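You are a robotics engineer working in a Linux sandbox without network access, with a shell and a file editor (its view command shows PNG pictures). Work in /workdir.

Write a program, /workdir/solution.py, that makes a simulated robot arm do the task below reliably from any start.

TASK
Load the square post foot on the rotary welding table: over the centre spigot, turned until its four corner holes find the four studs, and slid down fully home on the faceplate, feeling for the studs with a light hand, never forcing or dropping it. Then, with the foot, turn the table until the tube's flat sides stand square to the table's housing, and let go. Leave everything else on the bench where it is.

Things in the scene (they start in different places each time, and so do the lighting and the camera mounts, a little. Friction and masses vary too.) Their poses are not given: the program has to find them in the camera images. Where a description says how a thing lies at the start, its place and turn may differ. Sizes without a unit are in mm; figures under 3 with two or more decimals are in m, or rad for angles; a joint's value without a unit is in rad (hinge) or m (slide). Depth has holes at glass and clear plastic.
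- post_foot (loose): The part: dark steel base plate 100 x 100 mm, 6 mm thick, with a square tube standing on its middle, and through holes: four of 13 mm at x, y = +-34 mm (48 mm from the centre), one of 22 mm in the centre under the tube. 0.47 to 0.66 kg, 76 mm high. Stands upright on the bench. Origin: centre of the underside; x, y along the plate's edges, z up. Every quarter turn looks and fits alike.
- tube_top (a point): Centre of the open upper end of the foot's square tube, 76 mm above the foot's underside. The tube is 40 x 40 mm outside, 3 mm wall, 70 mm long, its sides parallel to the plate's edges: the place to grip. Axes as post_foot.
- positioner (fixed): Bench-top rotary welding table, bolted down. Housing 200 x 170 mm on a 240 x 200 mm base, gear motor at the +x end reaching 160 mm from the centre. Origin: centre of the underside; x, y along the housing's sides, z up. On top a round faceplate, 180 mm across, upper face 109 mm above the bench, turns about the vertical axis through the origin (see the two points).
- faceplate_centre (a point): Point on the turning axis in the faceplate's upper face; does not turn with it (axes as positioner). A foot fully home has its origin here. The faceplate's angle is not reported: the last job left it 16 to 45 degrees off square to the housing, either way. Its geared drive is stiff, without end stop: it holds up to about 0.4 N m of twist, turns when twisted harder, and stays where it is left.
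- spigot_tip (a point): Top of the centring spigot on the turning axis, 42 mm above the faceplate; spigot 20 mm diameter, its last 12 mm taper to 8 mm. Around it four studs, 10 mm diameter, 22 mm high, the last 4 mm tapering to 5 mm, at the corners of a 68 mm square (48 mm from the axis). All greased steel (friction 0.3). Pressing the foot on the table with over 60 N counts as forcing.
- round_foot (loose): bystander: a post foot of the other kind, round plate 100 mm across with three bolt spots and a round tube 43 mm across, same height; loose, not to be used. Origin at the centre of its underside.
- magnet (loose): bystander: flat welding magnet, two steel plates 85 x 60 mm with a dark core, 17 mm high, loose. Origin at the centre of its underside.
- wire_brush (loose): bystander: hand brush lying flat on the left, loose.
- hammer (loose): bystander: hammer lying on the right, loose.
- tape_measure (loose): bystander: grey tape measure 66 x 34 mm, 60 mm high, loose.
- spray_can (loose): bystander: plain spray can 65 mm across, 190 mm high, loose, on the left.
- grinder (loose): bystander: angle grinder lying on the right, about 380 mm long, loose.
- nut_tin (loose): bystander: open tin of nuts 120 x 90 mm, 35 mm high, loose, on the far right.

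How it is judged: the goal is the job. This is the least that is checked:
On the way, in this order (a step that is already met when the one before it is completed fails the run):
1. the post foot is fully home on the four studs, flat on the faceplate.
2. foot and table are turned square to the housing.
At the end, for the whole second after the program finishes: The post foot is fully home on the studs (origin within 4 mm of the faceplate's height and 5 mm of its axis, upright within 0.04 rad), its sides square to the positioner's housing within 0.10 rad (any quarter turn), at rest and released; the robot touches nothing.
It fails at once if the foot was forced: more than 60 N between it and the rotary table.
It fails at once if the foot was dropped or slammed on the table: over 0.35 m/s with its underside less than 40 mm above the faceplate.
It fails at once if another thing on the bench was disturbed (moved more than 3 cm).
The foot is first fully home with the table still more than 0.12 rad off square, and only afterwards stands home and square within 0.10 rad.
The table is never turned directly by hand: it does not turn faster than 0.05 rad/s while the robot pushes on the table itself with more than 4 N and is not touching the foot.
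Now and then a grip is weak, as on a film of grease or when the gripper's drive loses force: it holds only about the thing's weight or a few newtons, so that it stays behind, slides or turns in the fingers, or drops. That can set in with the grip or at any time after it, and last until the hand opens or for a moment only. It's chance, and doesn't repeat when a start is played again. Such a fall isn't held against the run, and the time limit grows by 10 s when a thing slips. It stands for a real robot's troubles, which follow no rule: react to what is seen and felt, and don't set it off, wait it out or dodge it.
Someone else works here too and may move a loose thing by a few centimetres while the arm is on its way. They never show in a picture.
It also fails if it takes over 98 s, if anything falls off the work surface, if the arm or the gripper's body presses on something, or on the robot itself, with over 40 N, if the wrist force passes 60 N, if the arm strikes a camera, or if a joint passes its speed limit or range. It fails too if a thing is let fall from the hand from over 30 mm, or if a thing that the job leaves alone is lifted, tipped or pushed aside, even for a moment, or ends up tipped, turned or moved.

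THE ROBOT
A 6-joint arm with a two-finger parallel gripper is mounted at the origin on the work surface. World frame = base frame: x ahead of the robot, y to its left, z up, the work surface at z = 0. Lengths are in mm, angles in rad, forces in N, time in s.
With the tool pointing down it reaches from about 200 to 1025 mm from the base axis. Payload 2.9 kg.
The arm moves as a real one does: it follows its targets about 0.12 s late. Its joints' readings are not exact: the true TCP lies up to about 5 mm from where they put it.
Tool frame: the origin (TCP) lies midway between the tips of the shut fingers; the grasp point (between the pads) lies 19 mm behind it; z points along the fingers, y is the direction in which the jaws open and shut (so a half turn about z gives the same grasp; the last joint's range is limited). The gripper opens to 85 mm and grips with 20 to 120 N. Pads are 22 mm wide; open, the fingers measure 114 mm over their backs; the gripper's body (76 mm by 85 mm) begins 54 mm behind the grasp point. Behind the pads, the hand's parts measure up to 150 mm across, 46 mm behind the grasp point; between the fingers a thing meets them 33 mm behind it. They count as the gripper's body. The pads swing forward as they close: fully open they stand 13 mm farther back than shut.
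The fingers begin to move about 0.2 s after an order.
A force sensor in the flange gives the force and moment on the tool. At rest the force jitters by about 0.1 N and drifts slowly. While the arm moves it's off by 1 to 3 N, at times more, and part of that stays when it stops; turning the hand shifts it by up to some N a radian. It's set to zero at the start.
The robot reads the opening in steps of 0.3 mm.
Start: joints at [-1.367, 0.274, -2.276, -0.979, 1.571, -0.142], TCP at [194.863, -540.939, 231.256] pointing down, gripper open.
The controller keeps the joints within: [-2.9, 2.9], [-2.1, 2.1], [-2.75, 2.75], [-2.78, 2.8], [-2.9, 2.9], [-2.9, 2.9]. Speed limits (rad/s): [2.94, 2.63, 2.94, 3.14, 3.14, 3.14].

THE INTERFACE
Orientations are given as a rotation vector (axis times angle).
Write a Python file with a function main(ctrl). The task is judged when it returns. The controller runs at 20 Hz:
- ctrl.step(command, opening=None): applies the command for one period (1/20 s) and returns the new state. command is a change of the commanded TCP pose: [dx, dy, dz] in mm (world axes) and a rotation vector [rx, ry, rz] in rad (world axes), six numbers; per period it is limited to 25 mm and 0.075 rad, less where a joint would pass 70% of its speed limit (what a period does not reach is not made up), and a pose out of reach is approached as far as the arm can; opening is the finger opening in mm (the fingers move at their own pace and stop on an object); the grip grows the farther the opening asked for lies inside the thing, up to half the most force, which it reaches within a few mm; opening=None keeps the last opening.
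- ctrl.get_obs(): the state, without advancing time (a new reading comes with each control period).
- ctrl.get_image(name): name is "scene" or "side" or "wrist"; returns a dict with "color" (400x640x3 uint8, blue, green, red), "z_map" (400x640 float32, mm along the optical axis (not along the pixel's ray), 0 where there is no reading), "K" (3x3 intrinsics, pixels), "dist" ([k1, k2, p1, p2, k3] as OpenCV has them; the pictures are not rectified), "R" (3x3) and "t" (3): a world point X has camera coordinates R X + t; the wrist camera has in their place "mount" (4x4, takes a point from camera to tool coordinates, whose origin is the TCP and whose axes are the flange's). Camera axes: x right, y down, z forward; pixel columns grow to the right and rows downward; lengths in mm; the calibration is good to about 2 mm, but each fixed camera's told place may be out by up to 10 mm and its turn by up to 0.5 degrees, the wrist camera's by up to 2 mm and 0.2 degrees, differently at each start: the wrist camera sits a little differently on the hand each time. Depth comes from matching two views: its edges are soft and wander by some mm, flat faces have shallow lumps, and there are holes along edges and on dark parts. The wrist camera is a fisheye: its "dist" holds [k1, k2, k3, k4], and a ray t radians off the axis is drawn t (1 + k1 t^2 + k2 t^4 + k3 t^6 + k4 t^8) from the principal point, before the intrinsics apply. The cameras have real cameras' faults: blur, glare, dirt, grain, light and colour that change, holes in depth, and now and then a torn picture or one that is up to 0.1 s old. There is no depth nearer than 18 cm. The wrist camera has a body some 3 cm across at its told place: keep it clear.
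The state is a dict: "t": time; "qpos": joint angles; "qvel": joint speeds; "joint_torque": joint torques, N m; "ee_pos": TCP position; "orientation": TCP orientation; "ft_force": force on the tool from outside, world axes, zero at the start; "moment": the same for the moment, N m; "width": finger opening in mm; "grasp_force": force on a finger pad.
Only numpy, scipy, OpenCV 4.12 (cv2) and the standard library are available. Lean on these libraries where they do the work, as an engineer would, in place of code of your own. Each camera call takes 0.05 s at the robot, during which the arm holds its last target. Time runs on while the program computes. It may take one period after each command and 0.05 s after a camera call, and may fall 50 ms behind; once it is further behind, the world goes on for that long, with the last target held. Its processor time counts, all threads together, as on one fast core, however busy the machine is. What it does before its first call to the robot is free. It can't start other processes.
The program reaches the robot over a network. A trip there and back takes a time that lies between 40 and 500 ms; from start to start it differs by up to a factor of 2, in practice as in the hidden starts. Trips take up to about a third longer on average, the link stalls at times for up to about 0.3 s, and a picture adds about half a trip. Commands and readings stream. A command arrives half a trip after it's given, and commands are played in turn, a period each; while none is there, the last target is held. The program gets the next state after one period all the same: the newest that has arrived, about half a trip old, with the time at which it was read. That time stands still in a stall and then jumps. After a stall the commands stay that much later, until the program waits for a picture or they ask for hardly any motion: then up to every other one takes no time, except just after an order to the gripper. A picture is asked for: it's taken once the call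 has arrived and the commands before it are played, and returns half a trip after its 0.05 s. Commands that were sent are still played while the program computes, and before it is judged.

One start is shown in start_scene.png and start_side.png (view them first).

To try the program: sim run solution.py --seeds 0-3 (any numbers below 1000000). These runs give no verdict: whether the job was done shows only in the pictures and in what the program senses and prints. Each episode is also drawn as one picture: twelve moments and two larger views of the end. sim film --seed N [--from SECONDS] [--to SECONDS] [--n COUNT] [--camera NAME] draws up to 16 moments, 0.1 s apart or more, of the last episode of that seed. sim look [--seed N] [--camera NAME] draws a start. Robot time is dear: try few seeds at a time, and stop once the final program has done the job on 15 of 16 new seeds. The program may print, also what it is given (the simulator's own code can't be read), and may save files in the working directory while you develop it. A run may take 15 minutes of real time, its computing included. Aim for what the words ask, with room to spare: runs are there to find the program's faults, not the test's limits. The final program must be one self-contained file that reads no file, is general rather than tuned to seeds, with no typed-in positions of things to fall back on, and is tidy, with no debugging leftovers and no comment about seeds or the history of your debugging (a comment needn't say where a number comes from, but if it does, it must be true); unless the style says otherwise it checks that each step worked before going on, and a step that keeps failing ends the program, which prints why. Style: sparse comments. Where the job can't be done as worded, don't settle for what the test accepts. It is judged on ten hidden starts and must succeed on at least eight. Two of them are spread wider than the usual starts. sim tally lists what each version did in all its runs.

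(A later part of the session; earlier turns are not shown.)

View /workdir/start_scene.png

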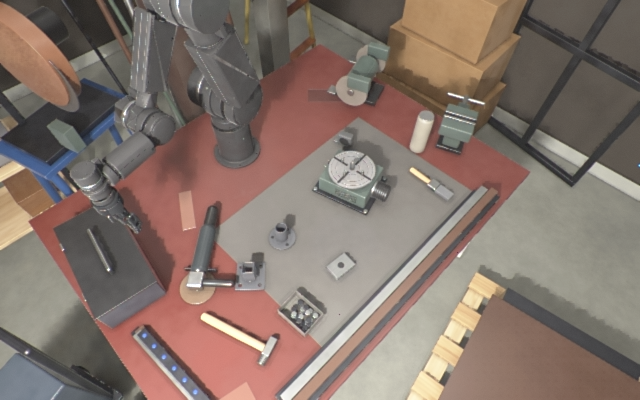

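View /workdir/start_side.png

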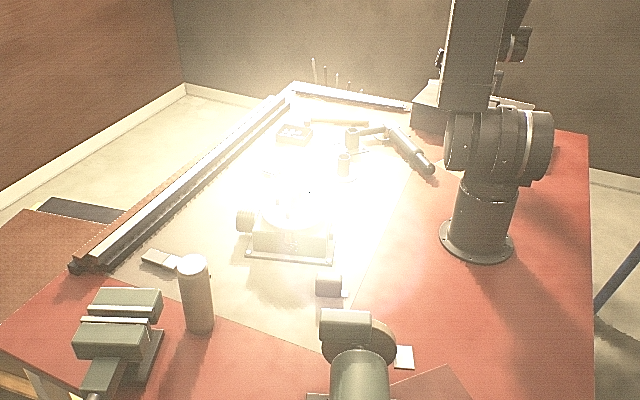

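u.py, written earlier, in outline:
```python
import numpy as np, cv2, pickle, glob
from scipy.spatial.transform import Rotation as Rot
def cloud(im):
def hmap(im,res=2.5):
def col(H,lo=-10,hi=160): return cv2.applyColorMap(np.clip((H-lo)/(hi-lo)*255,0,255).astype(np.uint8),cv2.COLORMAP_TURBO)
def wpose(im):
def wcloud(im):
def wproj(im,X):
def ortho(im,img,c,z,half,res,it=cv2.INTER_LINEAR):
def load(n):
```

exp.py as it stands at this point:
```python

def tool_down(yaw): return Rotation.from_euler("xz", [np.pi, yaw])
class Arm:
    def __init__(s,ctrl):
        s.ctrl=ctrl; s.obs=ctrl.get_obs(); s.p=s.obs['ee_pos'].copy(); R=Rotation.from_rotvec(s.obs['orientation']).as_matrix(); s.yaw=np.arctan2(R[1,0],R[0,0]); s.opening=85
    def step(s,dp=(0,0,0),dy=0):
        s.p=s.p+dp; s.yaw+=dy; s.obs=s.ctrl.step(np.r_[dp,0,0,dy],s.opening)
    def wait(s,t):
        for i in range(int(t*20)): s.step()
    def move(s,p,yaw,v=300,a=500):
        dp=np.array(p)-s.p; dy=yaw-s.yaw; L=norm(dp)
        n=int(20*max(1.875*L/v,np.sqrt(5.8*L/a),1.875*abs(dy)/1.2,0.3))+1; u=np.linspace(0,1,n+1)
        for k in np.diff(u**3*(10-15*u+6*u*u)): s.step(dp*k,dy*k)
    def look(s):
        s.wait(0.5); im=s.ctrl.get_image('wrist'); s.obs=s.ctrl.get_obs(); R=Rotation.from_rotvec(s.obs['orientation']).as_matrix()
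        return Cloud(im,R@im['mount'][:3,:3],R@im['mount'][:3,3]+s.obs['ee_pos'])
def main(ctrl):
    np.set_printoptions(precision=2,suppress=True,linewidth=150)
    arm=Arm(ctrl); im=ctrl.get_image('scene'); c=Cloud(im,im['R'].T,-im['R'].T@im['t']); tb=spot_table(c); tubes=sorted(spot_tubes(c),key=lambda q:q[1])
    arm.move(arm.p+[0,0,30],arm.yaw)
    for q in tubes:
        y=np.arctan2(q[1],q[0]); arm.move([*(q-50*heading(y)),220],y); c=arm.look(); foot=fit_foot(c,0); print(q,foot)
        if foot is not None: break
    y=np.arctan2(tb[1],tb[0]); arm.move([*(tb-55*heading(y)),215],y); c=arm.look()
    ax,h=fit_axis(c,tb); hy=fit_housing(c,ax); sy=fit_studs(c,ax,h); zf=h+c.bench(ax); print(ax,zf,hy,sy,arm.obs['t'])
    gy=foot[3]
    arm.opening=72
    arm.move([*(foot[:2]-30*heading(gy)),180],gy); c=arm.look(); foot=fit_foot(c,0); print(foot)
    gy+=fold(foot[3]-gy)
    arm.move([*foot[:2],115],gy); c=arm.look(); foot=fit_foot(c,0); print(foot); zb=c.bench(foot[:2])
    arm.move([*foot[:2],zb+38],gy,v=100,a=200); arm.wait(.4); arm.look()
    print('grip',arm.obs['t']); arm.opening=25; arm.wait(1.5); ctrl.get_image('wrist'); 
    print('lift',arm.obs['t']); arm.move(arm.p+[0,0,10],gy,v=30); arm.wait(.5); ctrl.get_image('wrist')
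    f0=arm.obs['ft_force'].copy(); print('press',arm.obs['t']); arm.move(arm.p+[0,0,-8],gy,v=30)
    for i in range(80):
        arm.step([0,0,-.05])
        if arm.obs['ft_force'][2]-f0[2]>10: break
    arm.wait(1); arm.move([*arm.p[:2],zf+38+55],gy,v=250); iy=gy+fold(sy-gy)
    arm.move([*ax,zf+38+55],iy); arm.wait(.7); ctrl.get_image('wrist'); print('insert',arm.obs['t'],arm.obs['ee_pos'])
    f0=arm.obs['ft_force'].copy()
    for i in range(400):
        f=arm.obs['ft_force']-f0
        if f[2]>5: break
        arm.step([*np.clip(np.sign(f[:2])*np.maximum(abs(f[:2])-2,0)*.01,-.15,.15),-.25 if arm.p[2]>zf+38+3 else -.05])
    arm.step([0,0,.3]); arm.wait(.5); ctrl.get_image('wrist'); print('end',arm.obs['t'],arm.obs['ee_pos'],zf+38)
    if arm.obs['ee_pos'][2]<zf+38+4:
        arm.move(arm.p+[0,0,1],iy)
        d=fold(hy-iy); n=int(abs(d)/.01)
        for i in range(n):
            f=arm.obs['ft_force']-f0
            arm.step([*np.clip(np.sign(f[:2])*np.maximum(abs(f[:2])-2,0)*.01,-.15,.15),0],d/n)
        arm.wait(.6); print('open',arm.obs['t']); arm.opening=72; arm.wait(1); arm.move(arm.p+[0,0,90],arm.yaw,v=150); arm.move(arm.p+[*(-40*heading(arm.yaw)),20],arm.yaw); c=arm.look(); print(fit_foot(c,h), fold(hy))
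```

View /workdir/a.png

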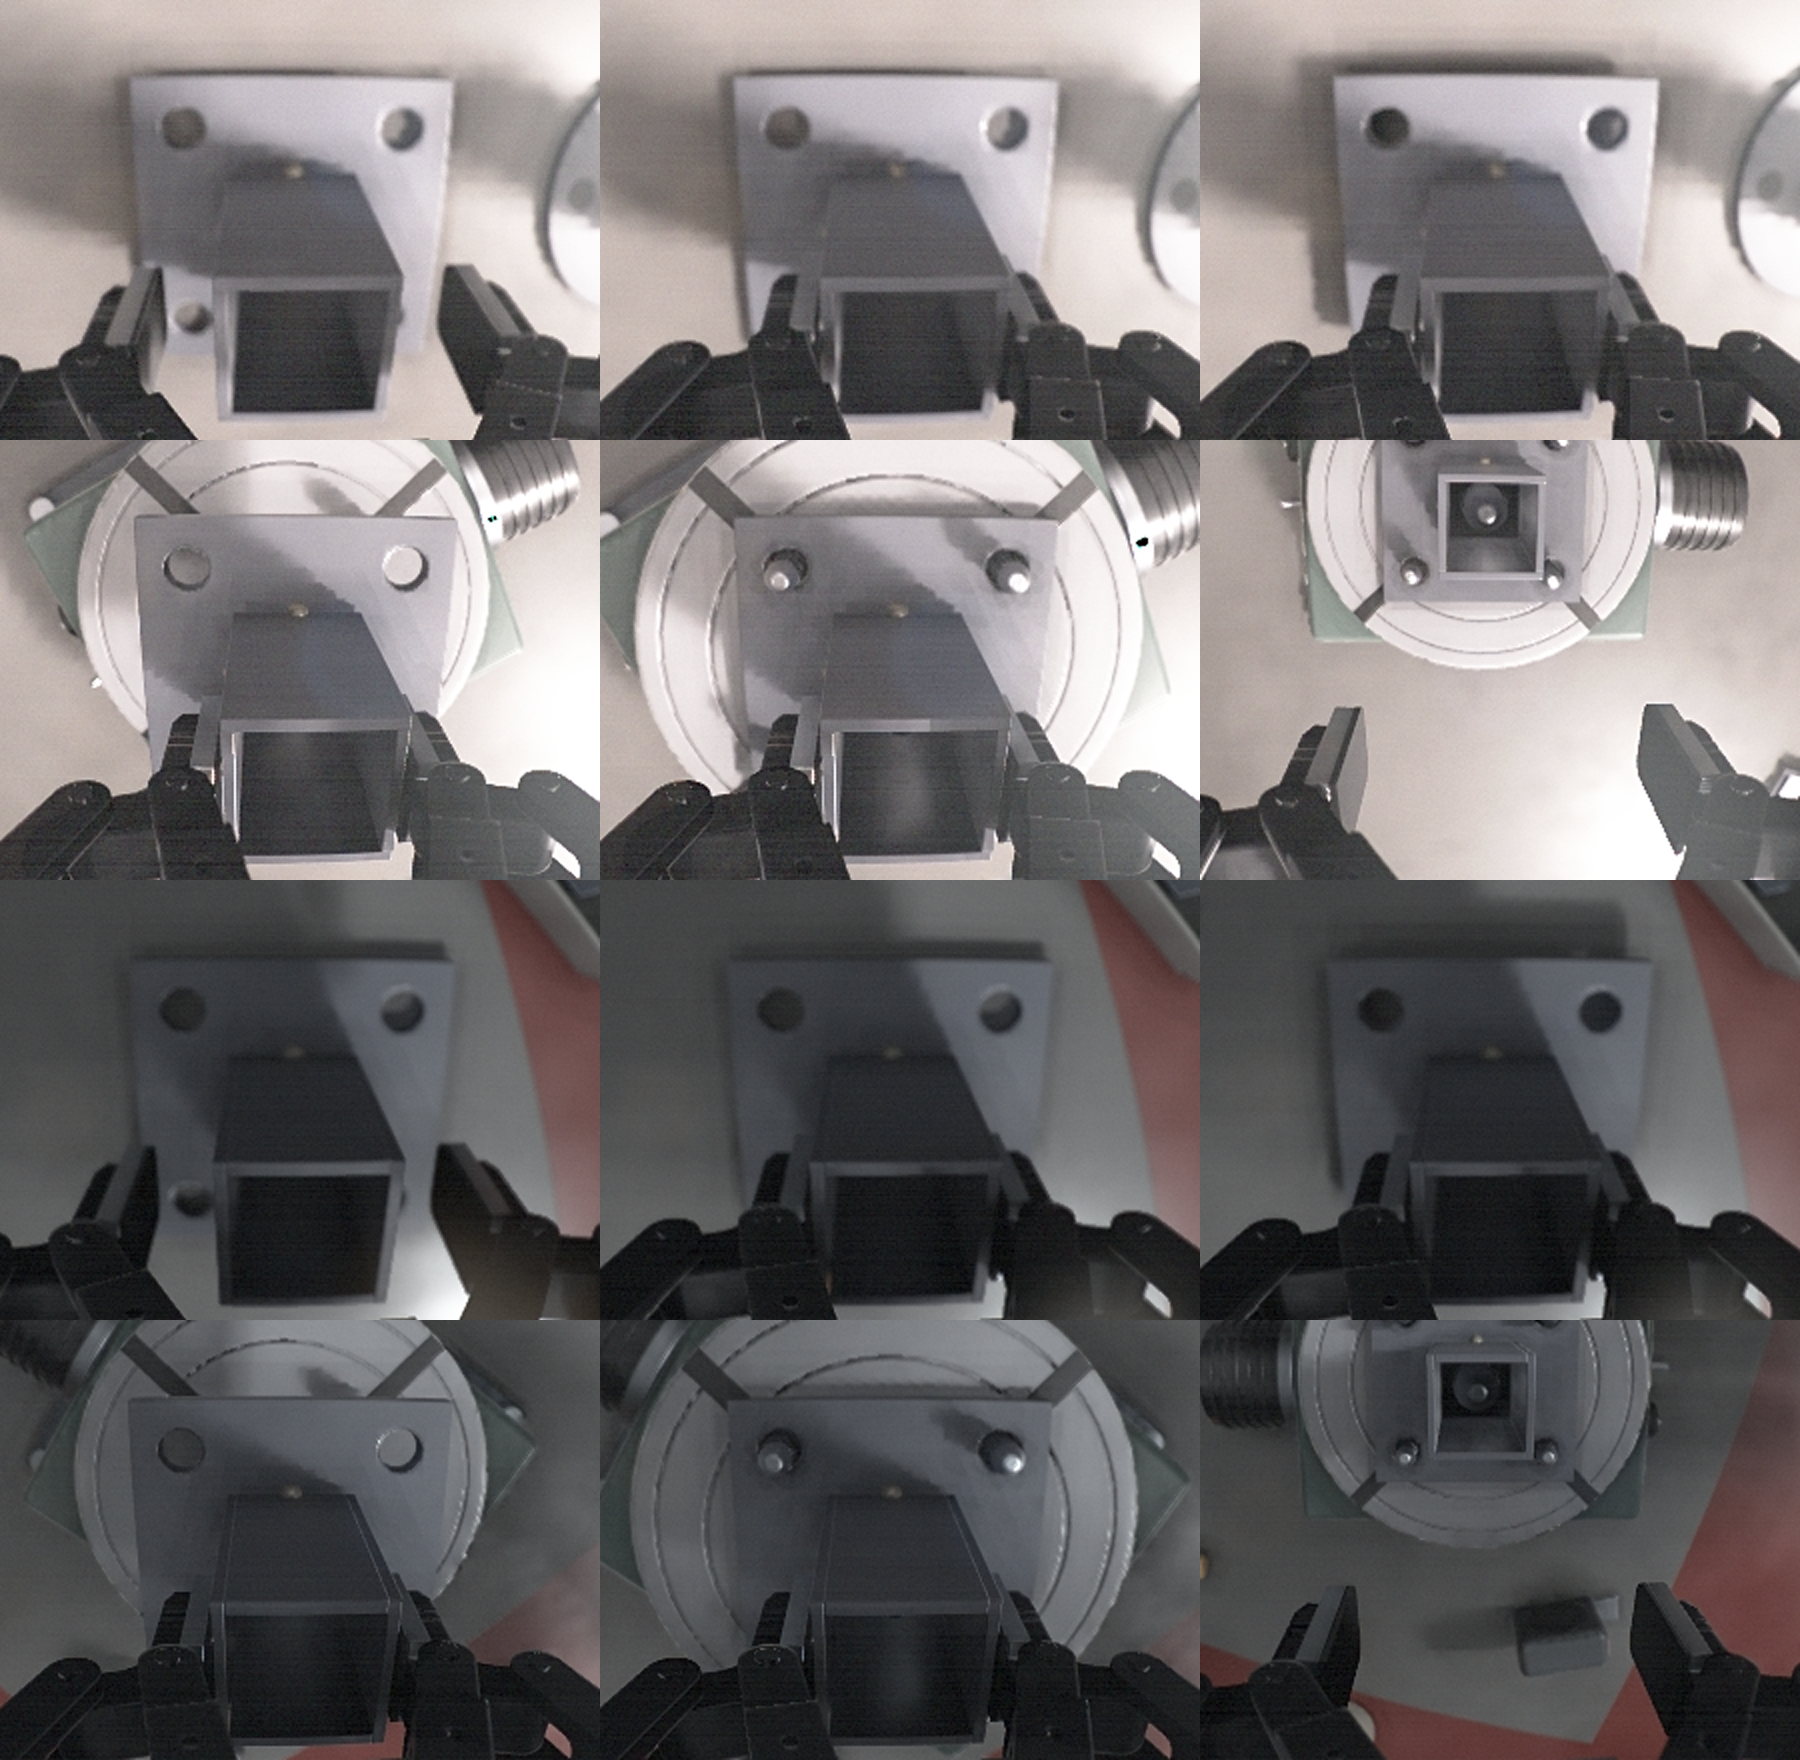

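```bash
cd /workdir; python3 - <<'E'
s=open('exp.py').read()
i=s.index("    arm.move([*foot[:2],zb+38]")
s=s[:i]+'''    arm.move([*foot[:2],zb+45],gy,v=100,a=200); arm.wait(.4)
    print('grip',arm.obs['t']); arm.opening=43; arm.wait(.6)
    for o in np.arange(43,33,-.1): arm.opening=o; arm.step()
    arm.wait(.3); arm.move(arm.p+[0,0,20],gy,v=30); arm.wait(.5); ctrl.get_image('wrist')
    arm.move([*arm.p[:2],zf+45+55],gy,v=250); iy=gy+fold(sy-gy)
    arm.move([*ax,zf+45+55],iy); arm.wait(.7); ctrl.get_image('wrist'); print('ease',arm.obs['t'],arm.obs['ee_pos'])
    while arm.obs['grasp_force']>17: arm.opening+=.05; arm.step()
    arm.wait(.5); print('insert',arm.obs['t'],arm.opening,arm.obs['grasp_force']);ctrl.get_image('wrist')
    f0=arm.obs['ft_force'].copy()
    for i in range(400):
        f=arm.obs['ft_force']-f0
        if f[2]>35 or arm.p[2]<zf+45-2: break
        arm.step([0,0,-.4 if arm.p[2]>zf+45+3 else -.05])
    print('end',arm.obs['t'],arm.obs['ee_pos'],zf+45); w=arm.opening; arm.opening=42; arm.wait(1); arm.opening=w;arm.wait(.6); ctrl.get_image('wrist')
    print('turn',arm.obs['t'])
    arm.move(arm.p,iy+fold(hy-iy),w=.5)
    arm.wait(.6); ctrl.get_image('wrist'); print('open',arm.obs['t']); arm.opening=72; arm.wait(1); arm.move(arm.p+[0,0,90],arm.yaw,v=150); arm.move(arm.p+[*(-40*heading(arm.yaw)),20],arm.yaw); c=arm.look(); print(fit_foot(c,h), fold(hy))
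'''
s=s.replace("v=300,a=500)","v=300,a=500,w=1.2)").replace("abs(dy)/1.2","abs(dy)/w")
open('exp.py','w').write(s)
E
cat part1.py exp.py hook.py > dev.py; sim run dev.py --seeds 2-3
```

```text
seed 2: ran (58.13 s, 0.5 s of it while the program computed)
  peaks (forces smoothed over 0.04 s; joint_speed as a share of its limit): {'wrist_N': 30.85, 'joint_speed': 0.23}; upsets: ['post_foot was moved 19 mm at 10.7 s']
  printed:
    d/run_4888.pkl
    [ 631.06 -184.46] [ 634.95 -204.01   -0.43    0.69]
    [505.44 162.81] 109.72665068268631 2.8453871539191056 0.5889294919209442 8.4333
    [ 652.87 -213.36   -0.43    0.68]
    [ 652.84 -212.67   -0.47    0.69]
    grip 15.4083
    ease 27.925 [505.61 162.13 210.22]
    insert 35.85 40.24999999999945 0.0
    end 47.8 [506.04 162.34 153.91] 154.7266506826863
    turn 49.3833
    open 52.8583
    [507.36 162.02 108.81  -0.33] -0.29620549967068754
seed 3: ran (57.99 s, 0.42 s of it while the program computed)
  peaks (forces smoothed over 0.04 s; joint_speed as a share of its limit): {'wrist_N': 30.28, 'joint_speed': 0.33}; upsets: ['post_foot was moved 25 mm at 2.8 s']
  printed:
    d/run_7547.pkl
    [ 580.56 -378.73] [ 539.21 -210.23   -0.76   -0.45]
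    [463.52 211.68] 111.14777919655029 0.04475262330566082 0.4172180577069864 8.7167
    [ 538.57 -209.99   -0.45   -0.46]
    [ 539.11 -209.67   -0.44   -0.45]
    grip 15.95
    ease 28.7083 [463.66 211.04 211.71]
    insert 36.5917 40.09999999999946 0.0
    end 48.5 [463.44 211.65 154.93] 156.1477791965503
    turn 50.075
    open 52.4667
    [462.78 210.95 108.64   0.07] 0.044752623305660766
seed 2 drawn, picture: /workdir/pics/film_14_2.png
seed 3 drawn, picture: /workdir/pics/film_14_3.png
2 run
```

```bash
cd /workdir; python3 -c "
from u import *
log,pics=load(4888)
for a,b in ((16.5,21.5),(33,36.2)): print([(round(l[2],2),round(l[3]['width'],1),round(l[3]['grasp_force'],1),round(l[3]['ft_force'][2],1)) for l in log if a<l[3]['t']<b][::2])
show(log,35.6,54,4)
r=[]
for n in (4888,7547,730):
    log,pics=load(n); p=pics[-7:-4] if n!=730 else pics[-5:-2]
    r+=[np.hstack([np.hstack([q['color'][110:330,190:490],col(q['z_map'],170,210)[110:330,190:490]]) for q in p])]
cv2.imwrite('a.png',np.vstack(r))
" | sed 's/np.float64//g'
```

View /workdir/a.png

```text
[((42.0), 42.7, 4.1, (7.1)), ((41.8), 42.7, 3.2, (5.3)), ((41.6), 42.4, 3.4, (5.6)), ((41.4), 42.2, 3.4, (5.7)), ((41.2), 41.9, 3.6, (5.7)), ((41.0), 41.7, 3.6, (5.9)), ((40.8), 41.7, 3.3, (5.1)), ((40.6), 41.4, 3.9, (6.3)), ((40.4), 41.4, 3.7, (5.9)), ((40.2), 41.2, 3.3, (4.8)), ((40.0), 40.9, 3.7, (5.5)), ((39.8), 40.7, 3.7, (5.3)), ((39.6), 40.4, 3.3, (5.2)), ((39.4), 40.4, 3.2, (4.9)), ((39.2), 40.2, 3.6, (5.3)), ((39.0), 39.9, 4.4, (6.1)), ((38.8), 39.9, 11.1, (12.7)), ((38.6), 39.9, 17.2, (16.3)), ((38.4), 39.7, 22.9, (20.3)), ((38.2), 39.7, 27.9, (23.6)), ((38.0), 39.7, 33.8, (13.2)), ((37.8), 39.4, 39.5, (16.8)), ((37.6), 39.4, 45.3, (20.2)), ((37.4), 39.4, 49.1, (22.0)), ((37.2), 39.2, 57.2, (24.8)), ((37.0), 39.2, 57.2, (24.8)), ((36.8), 39.2, 58.2, (16.5)), ((36.6), 39.2, 58.2, (16.6)), ((36.4), 39.2, 58.2, (16.2)), ((36.2), 39.2, 58.2, (16.5)), ((36.0), 39.2, 58.2, (16.2)), ((35.8), 39.2, 58.2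, (16.4)), ((35.6), 39.2, 58.2, (16.3)), ((35.4), 39.2, 58.2, (16.4)), ((35.2), 39.2, 58.2, (16.3)), ((35.0), 39.2, 60.4, (-3.2)), ((34.8), 39.2, 62.2, (7.7)), ((34.6), 39.2, 62.5, (7.5)), ((34.4), 39.2, 58.9, (5.4)), ((34.2), 39.2, 52.8, (2.6)), ((34.0), 39.2, 52.6, (2.4)), ((33.8), 39.2, 60.0, (5.1)), ((33.6), 39.2, 60.0, (4.9)), ((33.4), 39.2, 60.0, (4.9)), ((33.2), 39.2, 60.0, (4.9)), ((33.1), 39.2, 60.0, (4.9)), ((33.1), 39.2, 60.0, (4.7)), ((33.1), 39.2, 60.0, (4.8)), ((33.1), 39.2, 60.0, (4.9)), ((33.1), 39.2, 60.0, (4.8))]
[((37.9), 39.2, 61.1, (-5.9)), ((38.0), 39.2, 61.1, (-5.6)), ((38.1), 39.2, 61.1, (-6.1)), ((38.2), 39.2, 61.1, (-6.1)), ((38.3), 39.2, 61.1, (-6.1)), ((38.4), 39.2, 61.1, (-6.0)), ((38.5), 39.2, 61.1, (-5.9)), ((38.6), 39.2, 61.1, (-5.9)), ((38.7), 39.2, 61.1, (-5.7)), ((38.8), 39.2, 61.1, (-5.8)), ((38.9), 39.2, 61.1, (-5.9)), ((39.0), 39.2, 61.1, (-5.9)), ((39.1), 39.2, 61.1, (-6.0)), ((39.2), 39.2, 61.1, (-6.0)), ((39.3), 39.2, 61.1, (-5.9)), ((39.4), 39.2, 61.1, (-5.9)), ((39.5), 39.2, 55.2, (-6.0)), ((39.6), 39.2, 51.7, (-6.2)), ((39.7), 39.4, 46.2, (-6.0)), ((39.8), 39.4, 39.6, (-6.2)), ((39.9), 39.4, 34.1, (-6.2)), ((40.0), 39.7, 28.6, (-6.1)), ((40.1), 39.7, 23.2, (-6.1)), ((40.2), 39.7, 17.7, (-5.9)), ((40.25), 39.9, 12.2, (-6.0)), ((40.25), 39.9, 5.9, (-5.9)), ((40.25), 39.9, 1.4, (-1.8)), ((40.25), 40.2, 0.0, (0.2)), ((40.25), 40.2, 0.0, (0.1))]
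35.61 [505.44 162.81 209.73] [ 0.04 -0.15  0.53] 0.589 0.589 [0.06 0.01] F [-0.55 -0.12 -1.78] M [-0.03 -0.02 -0.02] 39.9 1
35.82 [505.44 162.81 209.73] [ 0.3  -0.11  0.81] 0.589 0.589 [1.17 0.19] F [-0.14  0.69  0.09] M [-0.   -0.   -0.02] 40.2 0
36.45 [505.44 162.81 208.53] [ 0.3  -0.11  2.01] 0.589 0.589 [1.17 0.19] F [-0.18  0.72  0.05] M [-0.01  0.01 -0.02] 40.2 0
36.64 [505.44 162.81 206.93] [1.03 0.01 4.4 ] 0.589 0.589 [4.39 0.7 ] F [-0.67  0.4  -0.25] M [-0.01 -0.01 -0.02] 40.2 0
36.85 [505.44 162.81 205.33] [ 0.8  -0.02  6.18] 0.589 0.589 [6.98 1.11] F [-0.28  1.24  0.09] M [ 0.    0.   -0.01] 40.2 0
37.06 [505.44 162.81 203.73] [ 0.4  -0.09  4.11] 0.589 0.589 [3.12 0.5 ] F [-0.32  2.19  0.07] M [-0.02 -0.02 -0.  ] 40.2 0
37.25 [505.44 162.81 202.13] [ 0.04 -0.15  2.68] 0.589 0.589 [0.26 0.04] F [-0.39  2.03 -0.02] M [-0.02  0.   -0.01] 40.2 0
37.42 [505.44 162.81 200.53] [ 0.05 -0.15  2.9 ] 0.589 0.589 [0.18 0.03] F [-1.    2.21  0.39] M [-0.02 -0.03  0.01] 40.2 0
37.59 [505.44 162.81 198.93] [ 0.03 -0.15  3.03] 0.589 0.589 [0.04 0.01] F [-0.54  0.99  1.1 ] M [-0.02 -0.01  0.  ] 40.2 0
37.84 [505.44 162.81 197.33] [-0.11 -0.17  2.68] 0.589 0.589 [-0.66 -0.1 ] F [-0.17  0.99  0.74] M [-0.02 -0.02  0.01] 40.2 0
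38.05 [505.44 162.81 195.73] [ 0.45 -0.08  4.5 ] 0.589 0.589 [1.44 0.23] F [-0.49  1.23  0.56] M [-0.01 -0.01  0.02] 40.2 0
38.25 [505.44 162.81 194.13] [-0.24 -0.19  3.56] 0.589 0.589 [-0.72 -0.11] F [-1.2   1.13  0.77] M [-0.01  0.01 -0.01] 40.2 0
38.44 [505.44 162.81 192.53] [-0.03 -0.16  3.79] 0.589 0.589 [-0.3  -0.04] F [-0.74  0.81  0.51] M [ 0.   -0.01 -0.  ] 40.2 0
38.63 [505.44 162.81 190.93] [-0.   -0.15  3.95] 0.589 0.589 [-0.11 -0.01] F [-0.64  1.75  0.39] M [-0.02 -0.    0.  ] 40.2 0
38.86 [505.44 162.81 189.33] [ 0.   -0.15  3.75] 0.589 0.589 [-0.11 -0.01] F [-1.04  2.02  0.48] M [-0.03 -0.    0.01] 40.2 0
39.04 [505.44 162.81 187.73] [ 0.01 -0.15  3.89] 0.589 0.589 [-0.1  -0.01] F [-0.77  1.73  0.33] M [-0.01 -0.01  0.01] 40.2 0
39.26 [505.44 162.81 186.13] [ 0.01 -0.15  3.76] 0.589 0.589 [-0.09 -0.01] F [-1.24  1.68 -0.  ] M [-0.02 -0.01 -0.01] 40.2 0
39.43 [505.44 162.81 184.53] [ 0.01 -0.15  3.96] 0.589 0.589 [-0.1  -0.01] F [-0.57  1.12  0.17] M [-0.02 -0.01 -0.01] 40.2 0
39.64 [505.44 162.81 182.93] [ 0.01 -0.15  3.89] 0.589 0.589 [-0.1  -0.01] F [-0.72  0.75 -0.05] M [ 0. -0.  0.] 40.2 0
39.85 [505.44 162.81 181.33] [ 0.01 -0.15  3.83] 0.589 0.589 [-0.1  -0.01] F [-1.02  1.63 -0.34] M [-0.   -0.   -0.01] 40.2 0
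40.05 [505.44 162.81 179.73] [ 0.03 -0.16  3.84] 0.589 0.589 [-0.04 -0.02] F [-1.34  0.34  0.55] M [-0.13 -0.1  -0.01] 40.2 0
40.25 [505.44 162.81 178.13] [ 0.12 -0.15  3.93] 0.589 0.589 [0.22 0.  ] F [ 0.49 -0.57  1.4 ] M [-0.27 -0.19 -0.01] 40.2 1
40.44 [505.44 162.81 176.53] [ 0.11 -0.16  3.99] 0.589 0.589 [ 0.21 -0.02] F [ 0.52 -0.37  1.64] M [-0.38 -0.27 -0.02] 40.2 1
40.66 [505.44 162.81 174.93] [ 0.1  -0.17  3.84] 0.589 0.589 [ 0.17 -0.04] F [ 0.47 -0.48  1.42] M [-0.5  -0.33 -0.02] 40.2 1
40.85 [505.44 162.81 173.33] [ 0.08 -0.17  3.89] 0.589 0.589 [ 0.1  -0.05] F [ 0.56 -0.95  1.9 ] M [-0.54 -0.36 -0.04] 40.2 2
41.05 [505.44 162.81 171.73] [ 0.07 -0.18  3.88] 0.589 0.589 [ 0.07 -0.06] F [ 1.11 -1.54  1.93] M [-0.61 -0.38 -0.04] 40.2 2
41.26 [505.44 162.81 170.13] [ 0.04 -0.18  3.79] 0.589 0.589 [ 0.   -0.08] F [ 1.37 -1.84  3.05] M [-0.61 -0.39 -0.04] 40.2 2
41.46 [505.44 162.81 168.53] [ 0.04 -0.24  3.76] 0.589 0.589 [-0.08 -0.05] F [ 0.47 -0.18  0.97] M [-0.32 -0.25 -0.03] 40.2 1
41.65 [505.44 162.81 166.93] [-0.21 -0.48  3.54] 0.589 0.589 [-0.92 -0.15] F [-0.64  1.27 -0.06] M [-0.03 -0.01 -0.01] 40.2 0
41.85 [505.44 162.81 165.33] [ 0.02 -0.43  3.75] 0.589 0.589 [-0.33 -0.03] F [-1.57  1.82  0.4 ] M [ 0.11  0.08 -0.01] 40.2 0
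42.06 [505.44 162.81 163.73] [ 0.08 -0.42  3.77] 0.589 0.589 [-0.1   0.02] F [-2.04  3.27  1.51] M [ 0.24  0.18 -0.02] 40.2 1
42.25 [505.44 162.81 162.13] [ 0.09 -0.41  3.84] 0.589 0.589 [-0.08  0.04] F [-1.95  2.74  1.95] M [ 0.33  0.21 -0.02] 40.2 1
42.42 [505.44 162.81 160.53] [ 0.1  -0.41  4.04] 0.589 0.589 [-0.08  0.04] F [-1.53  3.3   2.38] M [ 0.33  0.21 -0.02] 40.2 1
42.64 [505.44 162.81 158.93] [ 0.1  -0.41  3.9 ] 0.589 0.589 [-0.08  0.04] F [-1.52  2.78  2.77] M [ 0.37  0.23 -0.02] 40.2 1
42.84 [505.44 162.81 157.68] [ 0.09 -0.4   3.55] 0.589 0.589 [-0.08  0.04] F [-2.42  3.38  2.62] M [ 0.4   0.27 -0.05] 40.2 1
43.05 [505.44 162.81 157.48] [ 0.09 -0.4   2.08] 0.589 0.589 [-0.09  0.05] F [-2.38  3.27  2.44] M [ 0.43  0.28 -0.03] 40.2 1
43.23 [505.44 162.81 157.28] [ 0.03 -0.42  0.83] 0.589 0.589 [-0.4  -0.01] F [-1.44  2.84  1.21] M [ 0.32  0.18 -0.03] 40.2 1
43.45 [505.44 162.81 157.08] [-0.   -0.43  0.63] 0.589 0.589 [-0.41 -0.04] F [-2.35  2.08  0.72] M [ 0.16  0.26 -0.01] 40.2 1
43.65 [505.44 162.81 156.88] [ 0.06 -0.41  0.78] 0.589 0.589 [-0.07  0.03] F [-3.29  2.71  1.42] M [ 0.27  0.43 -0.  ] 40.2 1
43.80 [505.44 162.81 156.68] [ 0.13 -0.39  0.86] 0.589 0.589 [0.08 0.09] F [-3.51  3.82  3.  ] M [ 0.47  0.54 -0.01] 40.2 2
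44.03 [505.44 162.81 156.48] [ 0.19 -0.37  0.87] 0.589 0.589 [0.15 0.12] F [-3.43  4.54  3.83] M [ 0.64  0.54 -0.05] 40.2 2
44.25 [505.44 162.81 156.28] [ 0.26 -0.36  0.91] 0.589 0.589 [0.29 0.14] F [-4.07  4.67  3.54] M [ 0.65  0.61 -0.03] 40.2 2
44.45 [505.44 162.81 156.08] [ 0.32 -0.35  0.84] 0.589 0.589 [0.28 0.15] F [-4.17  4.92  3.76] M [ 0.73  0.6  -0.04] 40.2 2
44.65 [505.44 162.81 155.88] [ 0.32 -0.35  0.87] 0.589 0.589 [0.32 0.14] F [-1.98  5.17  2.51] M [ 0.69  0.21 -0.05] 40.2 2
44.86 [505.44 162.81 155.68] [-0.29 -0.66  0.34] 0.589 0.589 [-1.17 -0.92] F [-1.25  1.53  0.27] M [-0.01 -0.02  0.  ] 40.2 0
45.05 [505.44 162.81 155.48] [-0.09 -0.61  0.57] 0.589 0.589 [-0.38 -0.76] F [-3.63  2.51  1.7 ] M [0.2  0.45 0.01] 40.2 1
45.25 [505.44 162.81 155.28] [ 0.   -0.58  0.69] 0.589 0.589 [-0.1  -0.69] F [-4.87  3.93  2.87] M [ 0.42  0.66 -0.02] 40.2 2
45.45 [505.44 162.81 155.08] [ 0.09 -0.55  0.76] 0.589 0.589 [ 0.11 -0.62] F [-5.19  5.07  4.08] M [ 0.7   0.79 -0.02] 40.2 3
45.65 [505.44 162.81 154.88] [ 0.17 -0.53  0.82] 0.589 0.589 [ 0.31 -0.58] F [-5.45  5.35  4.69] M [ 0.78  0.86 -0.05] 40.2 3
45.85 [505.44 162.81 154.68] [ 0.24 -0.52  0.9 ] 0.589 0.589 [ 0.47 -0.55] F [-5.65  5.77  4.88] M [ 0.85  0.91 -0.02] 40.2 3
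46.06 [505.44 162.81 154.48] [ 0.32 -0.5   0.94] 0.589 0.589 [ 0.63 -0.5 ] F [-6.04  6.31  5.54] M [ 0.98  1.   -0.03] 40.2 4
46.25 [505.44 162.81 154.28] [ 0.39 -0.48  1.  ] 0.589 0.589 [ 0.77 -0.47] F [-5.99  6.67  5.33] M [ 1.03  0.98 -0.03] 40.2 4
46.43 [505.44 162.81 154.08] [ 0.46 -0.47  1.07] 0.589 0.589 [ 0.91 -0.43] F [-6.72  7.1   5.98] M [ 1.15  1.11 -0.03] 40.2 4
46.66 [505.44 162.81 153.88] [ 0.53 -0.45  1.1 ] 0.589 0.589 [ 1.08 -0.4 ] F [-6.7   8.13  5.98] M [ 1.23  1.18 -0.04] 40.2 4
46.86 [505.44 162.81 153.68] [ 0.6  -0.43  1.16] 0.589 0.589 [ 1.23 -0.36] F [-7.37  8.5   6.87] M [ 1.34  1.31 -0.04] 40.2 5
47.06 [505.44 162.81 153.48] [ 0.68 -0.41  1.22] 0.589 0.589 [ 1.39 -0.31] F [-8.28  9.29  8.41] M [ 1.48  1.49 -0.05] 40.2 5
47.25 [505.44 162.81 153.28] [ 0.75 -0.39  1.28] 0.589 0.589 [ 1.54 -0.27] F [-9.16  9.8   8.36] M [ 1.6   1.57 -0.03] 40.2 6
47.44 [505.44 162.81 153.08] [ 0.82 -0.37  1.34] 0.589 0.589 [ 1.71 -0.23] F [-9.95 10.06  9.43] M [ 1.73  1.72 -0.03] 40.2 6
47.65 [505.44 162.81 152.88] [ 0.89 -0.36  1.39] 0.589 0.589 [ 1.87 -0.18] F [-9.33 10.88  9.42] M [ 1.84  1.63 -0.05] 40.2 6
47.85 [505.44 162.81 152.73] [ 0.54 -0.49  1.05] 0.589 0.589 [ 1.11 -0.47] F [-2.08  5.53  3.17] M [ 0.73  0.31 -0.05] 40.2 2
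48.05 [505.44 162.81 152.73] [ 0.26 -0.56  0.56] 0.589 0.589 [ 0.25 -0.67] F [-0.63  2.9   1.16] M [ 0.23  0.05 -0.01] 40.2 1
48.25 [505.44 162.81 152.73] [ 0.09 -0.6   0.38] 0.589 0.589 [-0.18 -0.77] F [-0.25  1.4   0.01] M [0.01 0.   0.01] 41.9 0
48.45 [505.44 162.81 152.73] [ 0.09 -0.6   0.38] 0.589 0.589 [-0.19 -0.77] F [-0.11  1.49  0.29] M [-0.01 -0.01  0.01] 41.9 0
48.65 [505.44 162.81 152.73] [ 0.09 -0.6   0.38] 0.589 0.589 [-0.18 -0.77] F [-0.14  1.74  0.17] M [-0.03 -0.02  0.  ] 41.9 0
48.84 [505.44 162.81 152.73] [ 0.09 -0.6   0.38] 0.589 0.589 [-0.18 -0.77] F [-0.21  1.42  0.32] M [-0.01 -0.01  0.01] 41.9 0
49.03 [505.44 162.81 152.73] [ 0.09 -0.6   0.38] 0.589 0.589 [-0.18 -0.77] F [-0.38  1.44  0.29] M [-0.02 -0.01  0.03] 41.9 0
49.26 [505.44 162.81 152.73] [ 0.09 -0.59  0.38] 0.589 0.589 [-0.18 -0.75] F [-0.56  1.99  0.69] M [0.07 0.08 0.  ] 40.2 0
49.71 [505.44 162.81 152.73] [ 0.09 -0.59  0.38] 0.589 0.589 [-0.18 -0.76] F [-0.78  1.99  0.65] M [0.08 0.09 0.02] 40.2 0
49.91 [505.44 162.81 152.73] [ 0.09 -0.59  0.38] 0.594 0.589 [-0.18 -0.76] F [-0.89  1.9   0.7 ] M [0.08 0.08 0.  ] 40.2 0
50.10 [505.44 162.81 152.73] [ 0.09 -0.59  0.38] 0.616 0.589 [-0.18 -0.75] F [-0.64  1.82  0.58] M [ 0.09  0.09 -0.01] 40.2 0
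50.32 [505.44 162.81 152.73] [ 0.08 -0.56  0.38] 0.660 0.609 [-0.19 -0.68] F [-1.97  5.82  1.66] M [ 0.66  0.23 -0.14] 40.2 4
50.48 [505.44 162.81 152.73] [ 0.06 -0.32  0.4 ] 0.726 0.639 [-0.32  0.4 ] F [-0.97  6.19  1.33] M [ 0.7   0.06 -0.46] 40.2 10
50.70 [505.44 162.81 152.73] [ 0.07 -0.26  0.41] 0.811 0.706 [-0.3   0.66] F [1.68 6.23 0.75] M [ 0.89 -0.45 -0.42] 40.4 10
50.88 [505.44 162.81 152.73] [ 0.08 -0.25  0.42] 0.907 0.778 [-0.29  0.68] F [0.8  7.92 1.7 ] M [ 1.04 -0.41 -0.49] 40.4 11
51.08 [505.44 162.81 152.73] [ 0.13 -0.24  0.48] 1.005 0.866 [-0.02  0.71] F [-0.05  7.27 -0.63] M [ 0.91 -0.25 -0.44] 40.4 10
51.30 [505.44 162.81 152.73] [ 0.15 -0.24  0.49] 1.097 0.976 [0.03 0.73] F [-0.1   7.51  0.75] M [ 1.06 -0.33 -0.44] 40.4 10
51.50 [505.44 162.81 152.73] [ 0.15 -0.23  0.5 ] 1.173 1.064 [0.04 0.75] F [-0.83  7.62  1.69] M [ 1.16 -0.25 -0.49] 40.4 12
51.70 [505.44 162.81 152.73] [ 0.16 -0.23  0.5 ] 1.229 1.145 [0.07 0.76] F [-0.28  7.77  3.04] M [ 1.21 -0.38 -0.43] 40.4 11
51.88 [505.44 162.81 152.73] [ 0.16 -0.22  0.51] 1.261 1.204 [0.08 0.76] F [0.43 9.64 2.92] M [ 1.22 -0.45 -0.4 ] 40.4 11
52.12 [505.44 162.81 152.73] [ 0.17 -0.22  0.52] 1.273 1.252 [0.11 0.76] F [2.53 8.43 3.4 ] M [ 1.22 -0.6  -0.39] 40.4 11
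52.32 [505.44 162.81 152.73] [ 0.2  -0.23  0.55] 1.275 1.270 [0.29 0.77] F [-0.28  7.06 -0.15] M [ 1.01 -0.27 -0.38] 40.4 11
52.52 [505.44 162.81 152.73] [ 0.2  -0.23  0.56] 1.275 1.274 [0.31 0.77] F [-0.12  7.07 -0.29] M [ 1.01 -0.27 -0.4 ] 40.4 11
52.69 [505.44 162.81 152.73] [ 0.2  -0.23  0.56] 1.275 1.274 [0.31 0.77] F [-0.13  6.82 -0.42] M [ 0.98 -0.26 -0.38] 40.4 11
53.16 [505.44 162.81 152.73] [ 0.2  -0.23  0.56] 1.275 1.274 [0.31 0.77] F [-0.07  6.9  -0.35] M [ 1.   -0.25 -0.38] 40.4 11
53.36 [505.44 162.81 152.73] [ 0.2  -0.23  0.56] 1.275 1.274 [0.31 0.76] F [-0.21  7.   -0.44] M [ 0.99 -0.26 -0.39] 40.4 11
53.57 [505.44 162.81 152.73] [ 0.19 -0.28  0.54] 1.275 1.275 [0.28 0.64] F [-1.48  1.55 -0.63] M [-0.02 -0.    0.  ] 59.5 0
53.76 [505.44 162.81 152.73] [ 0.2  -0.28  0.54] 1.275 1.275 [0.28 0.65] F [-1.18  1.54 -0.27] M [-0.    0.01  0.03] 72.0 0
53.97 [505.44 162.81 152.73] [ 0.19 -0.28  0.54] 1.275 1.275 [0.28 0.65] F [-1.21  1.5  -0.19] M [-0.01 -0.01  0.01] 72.0 0
```

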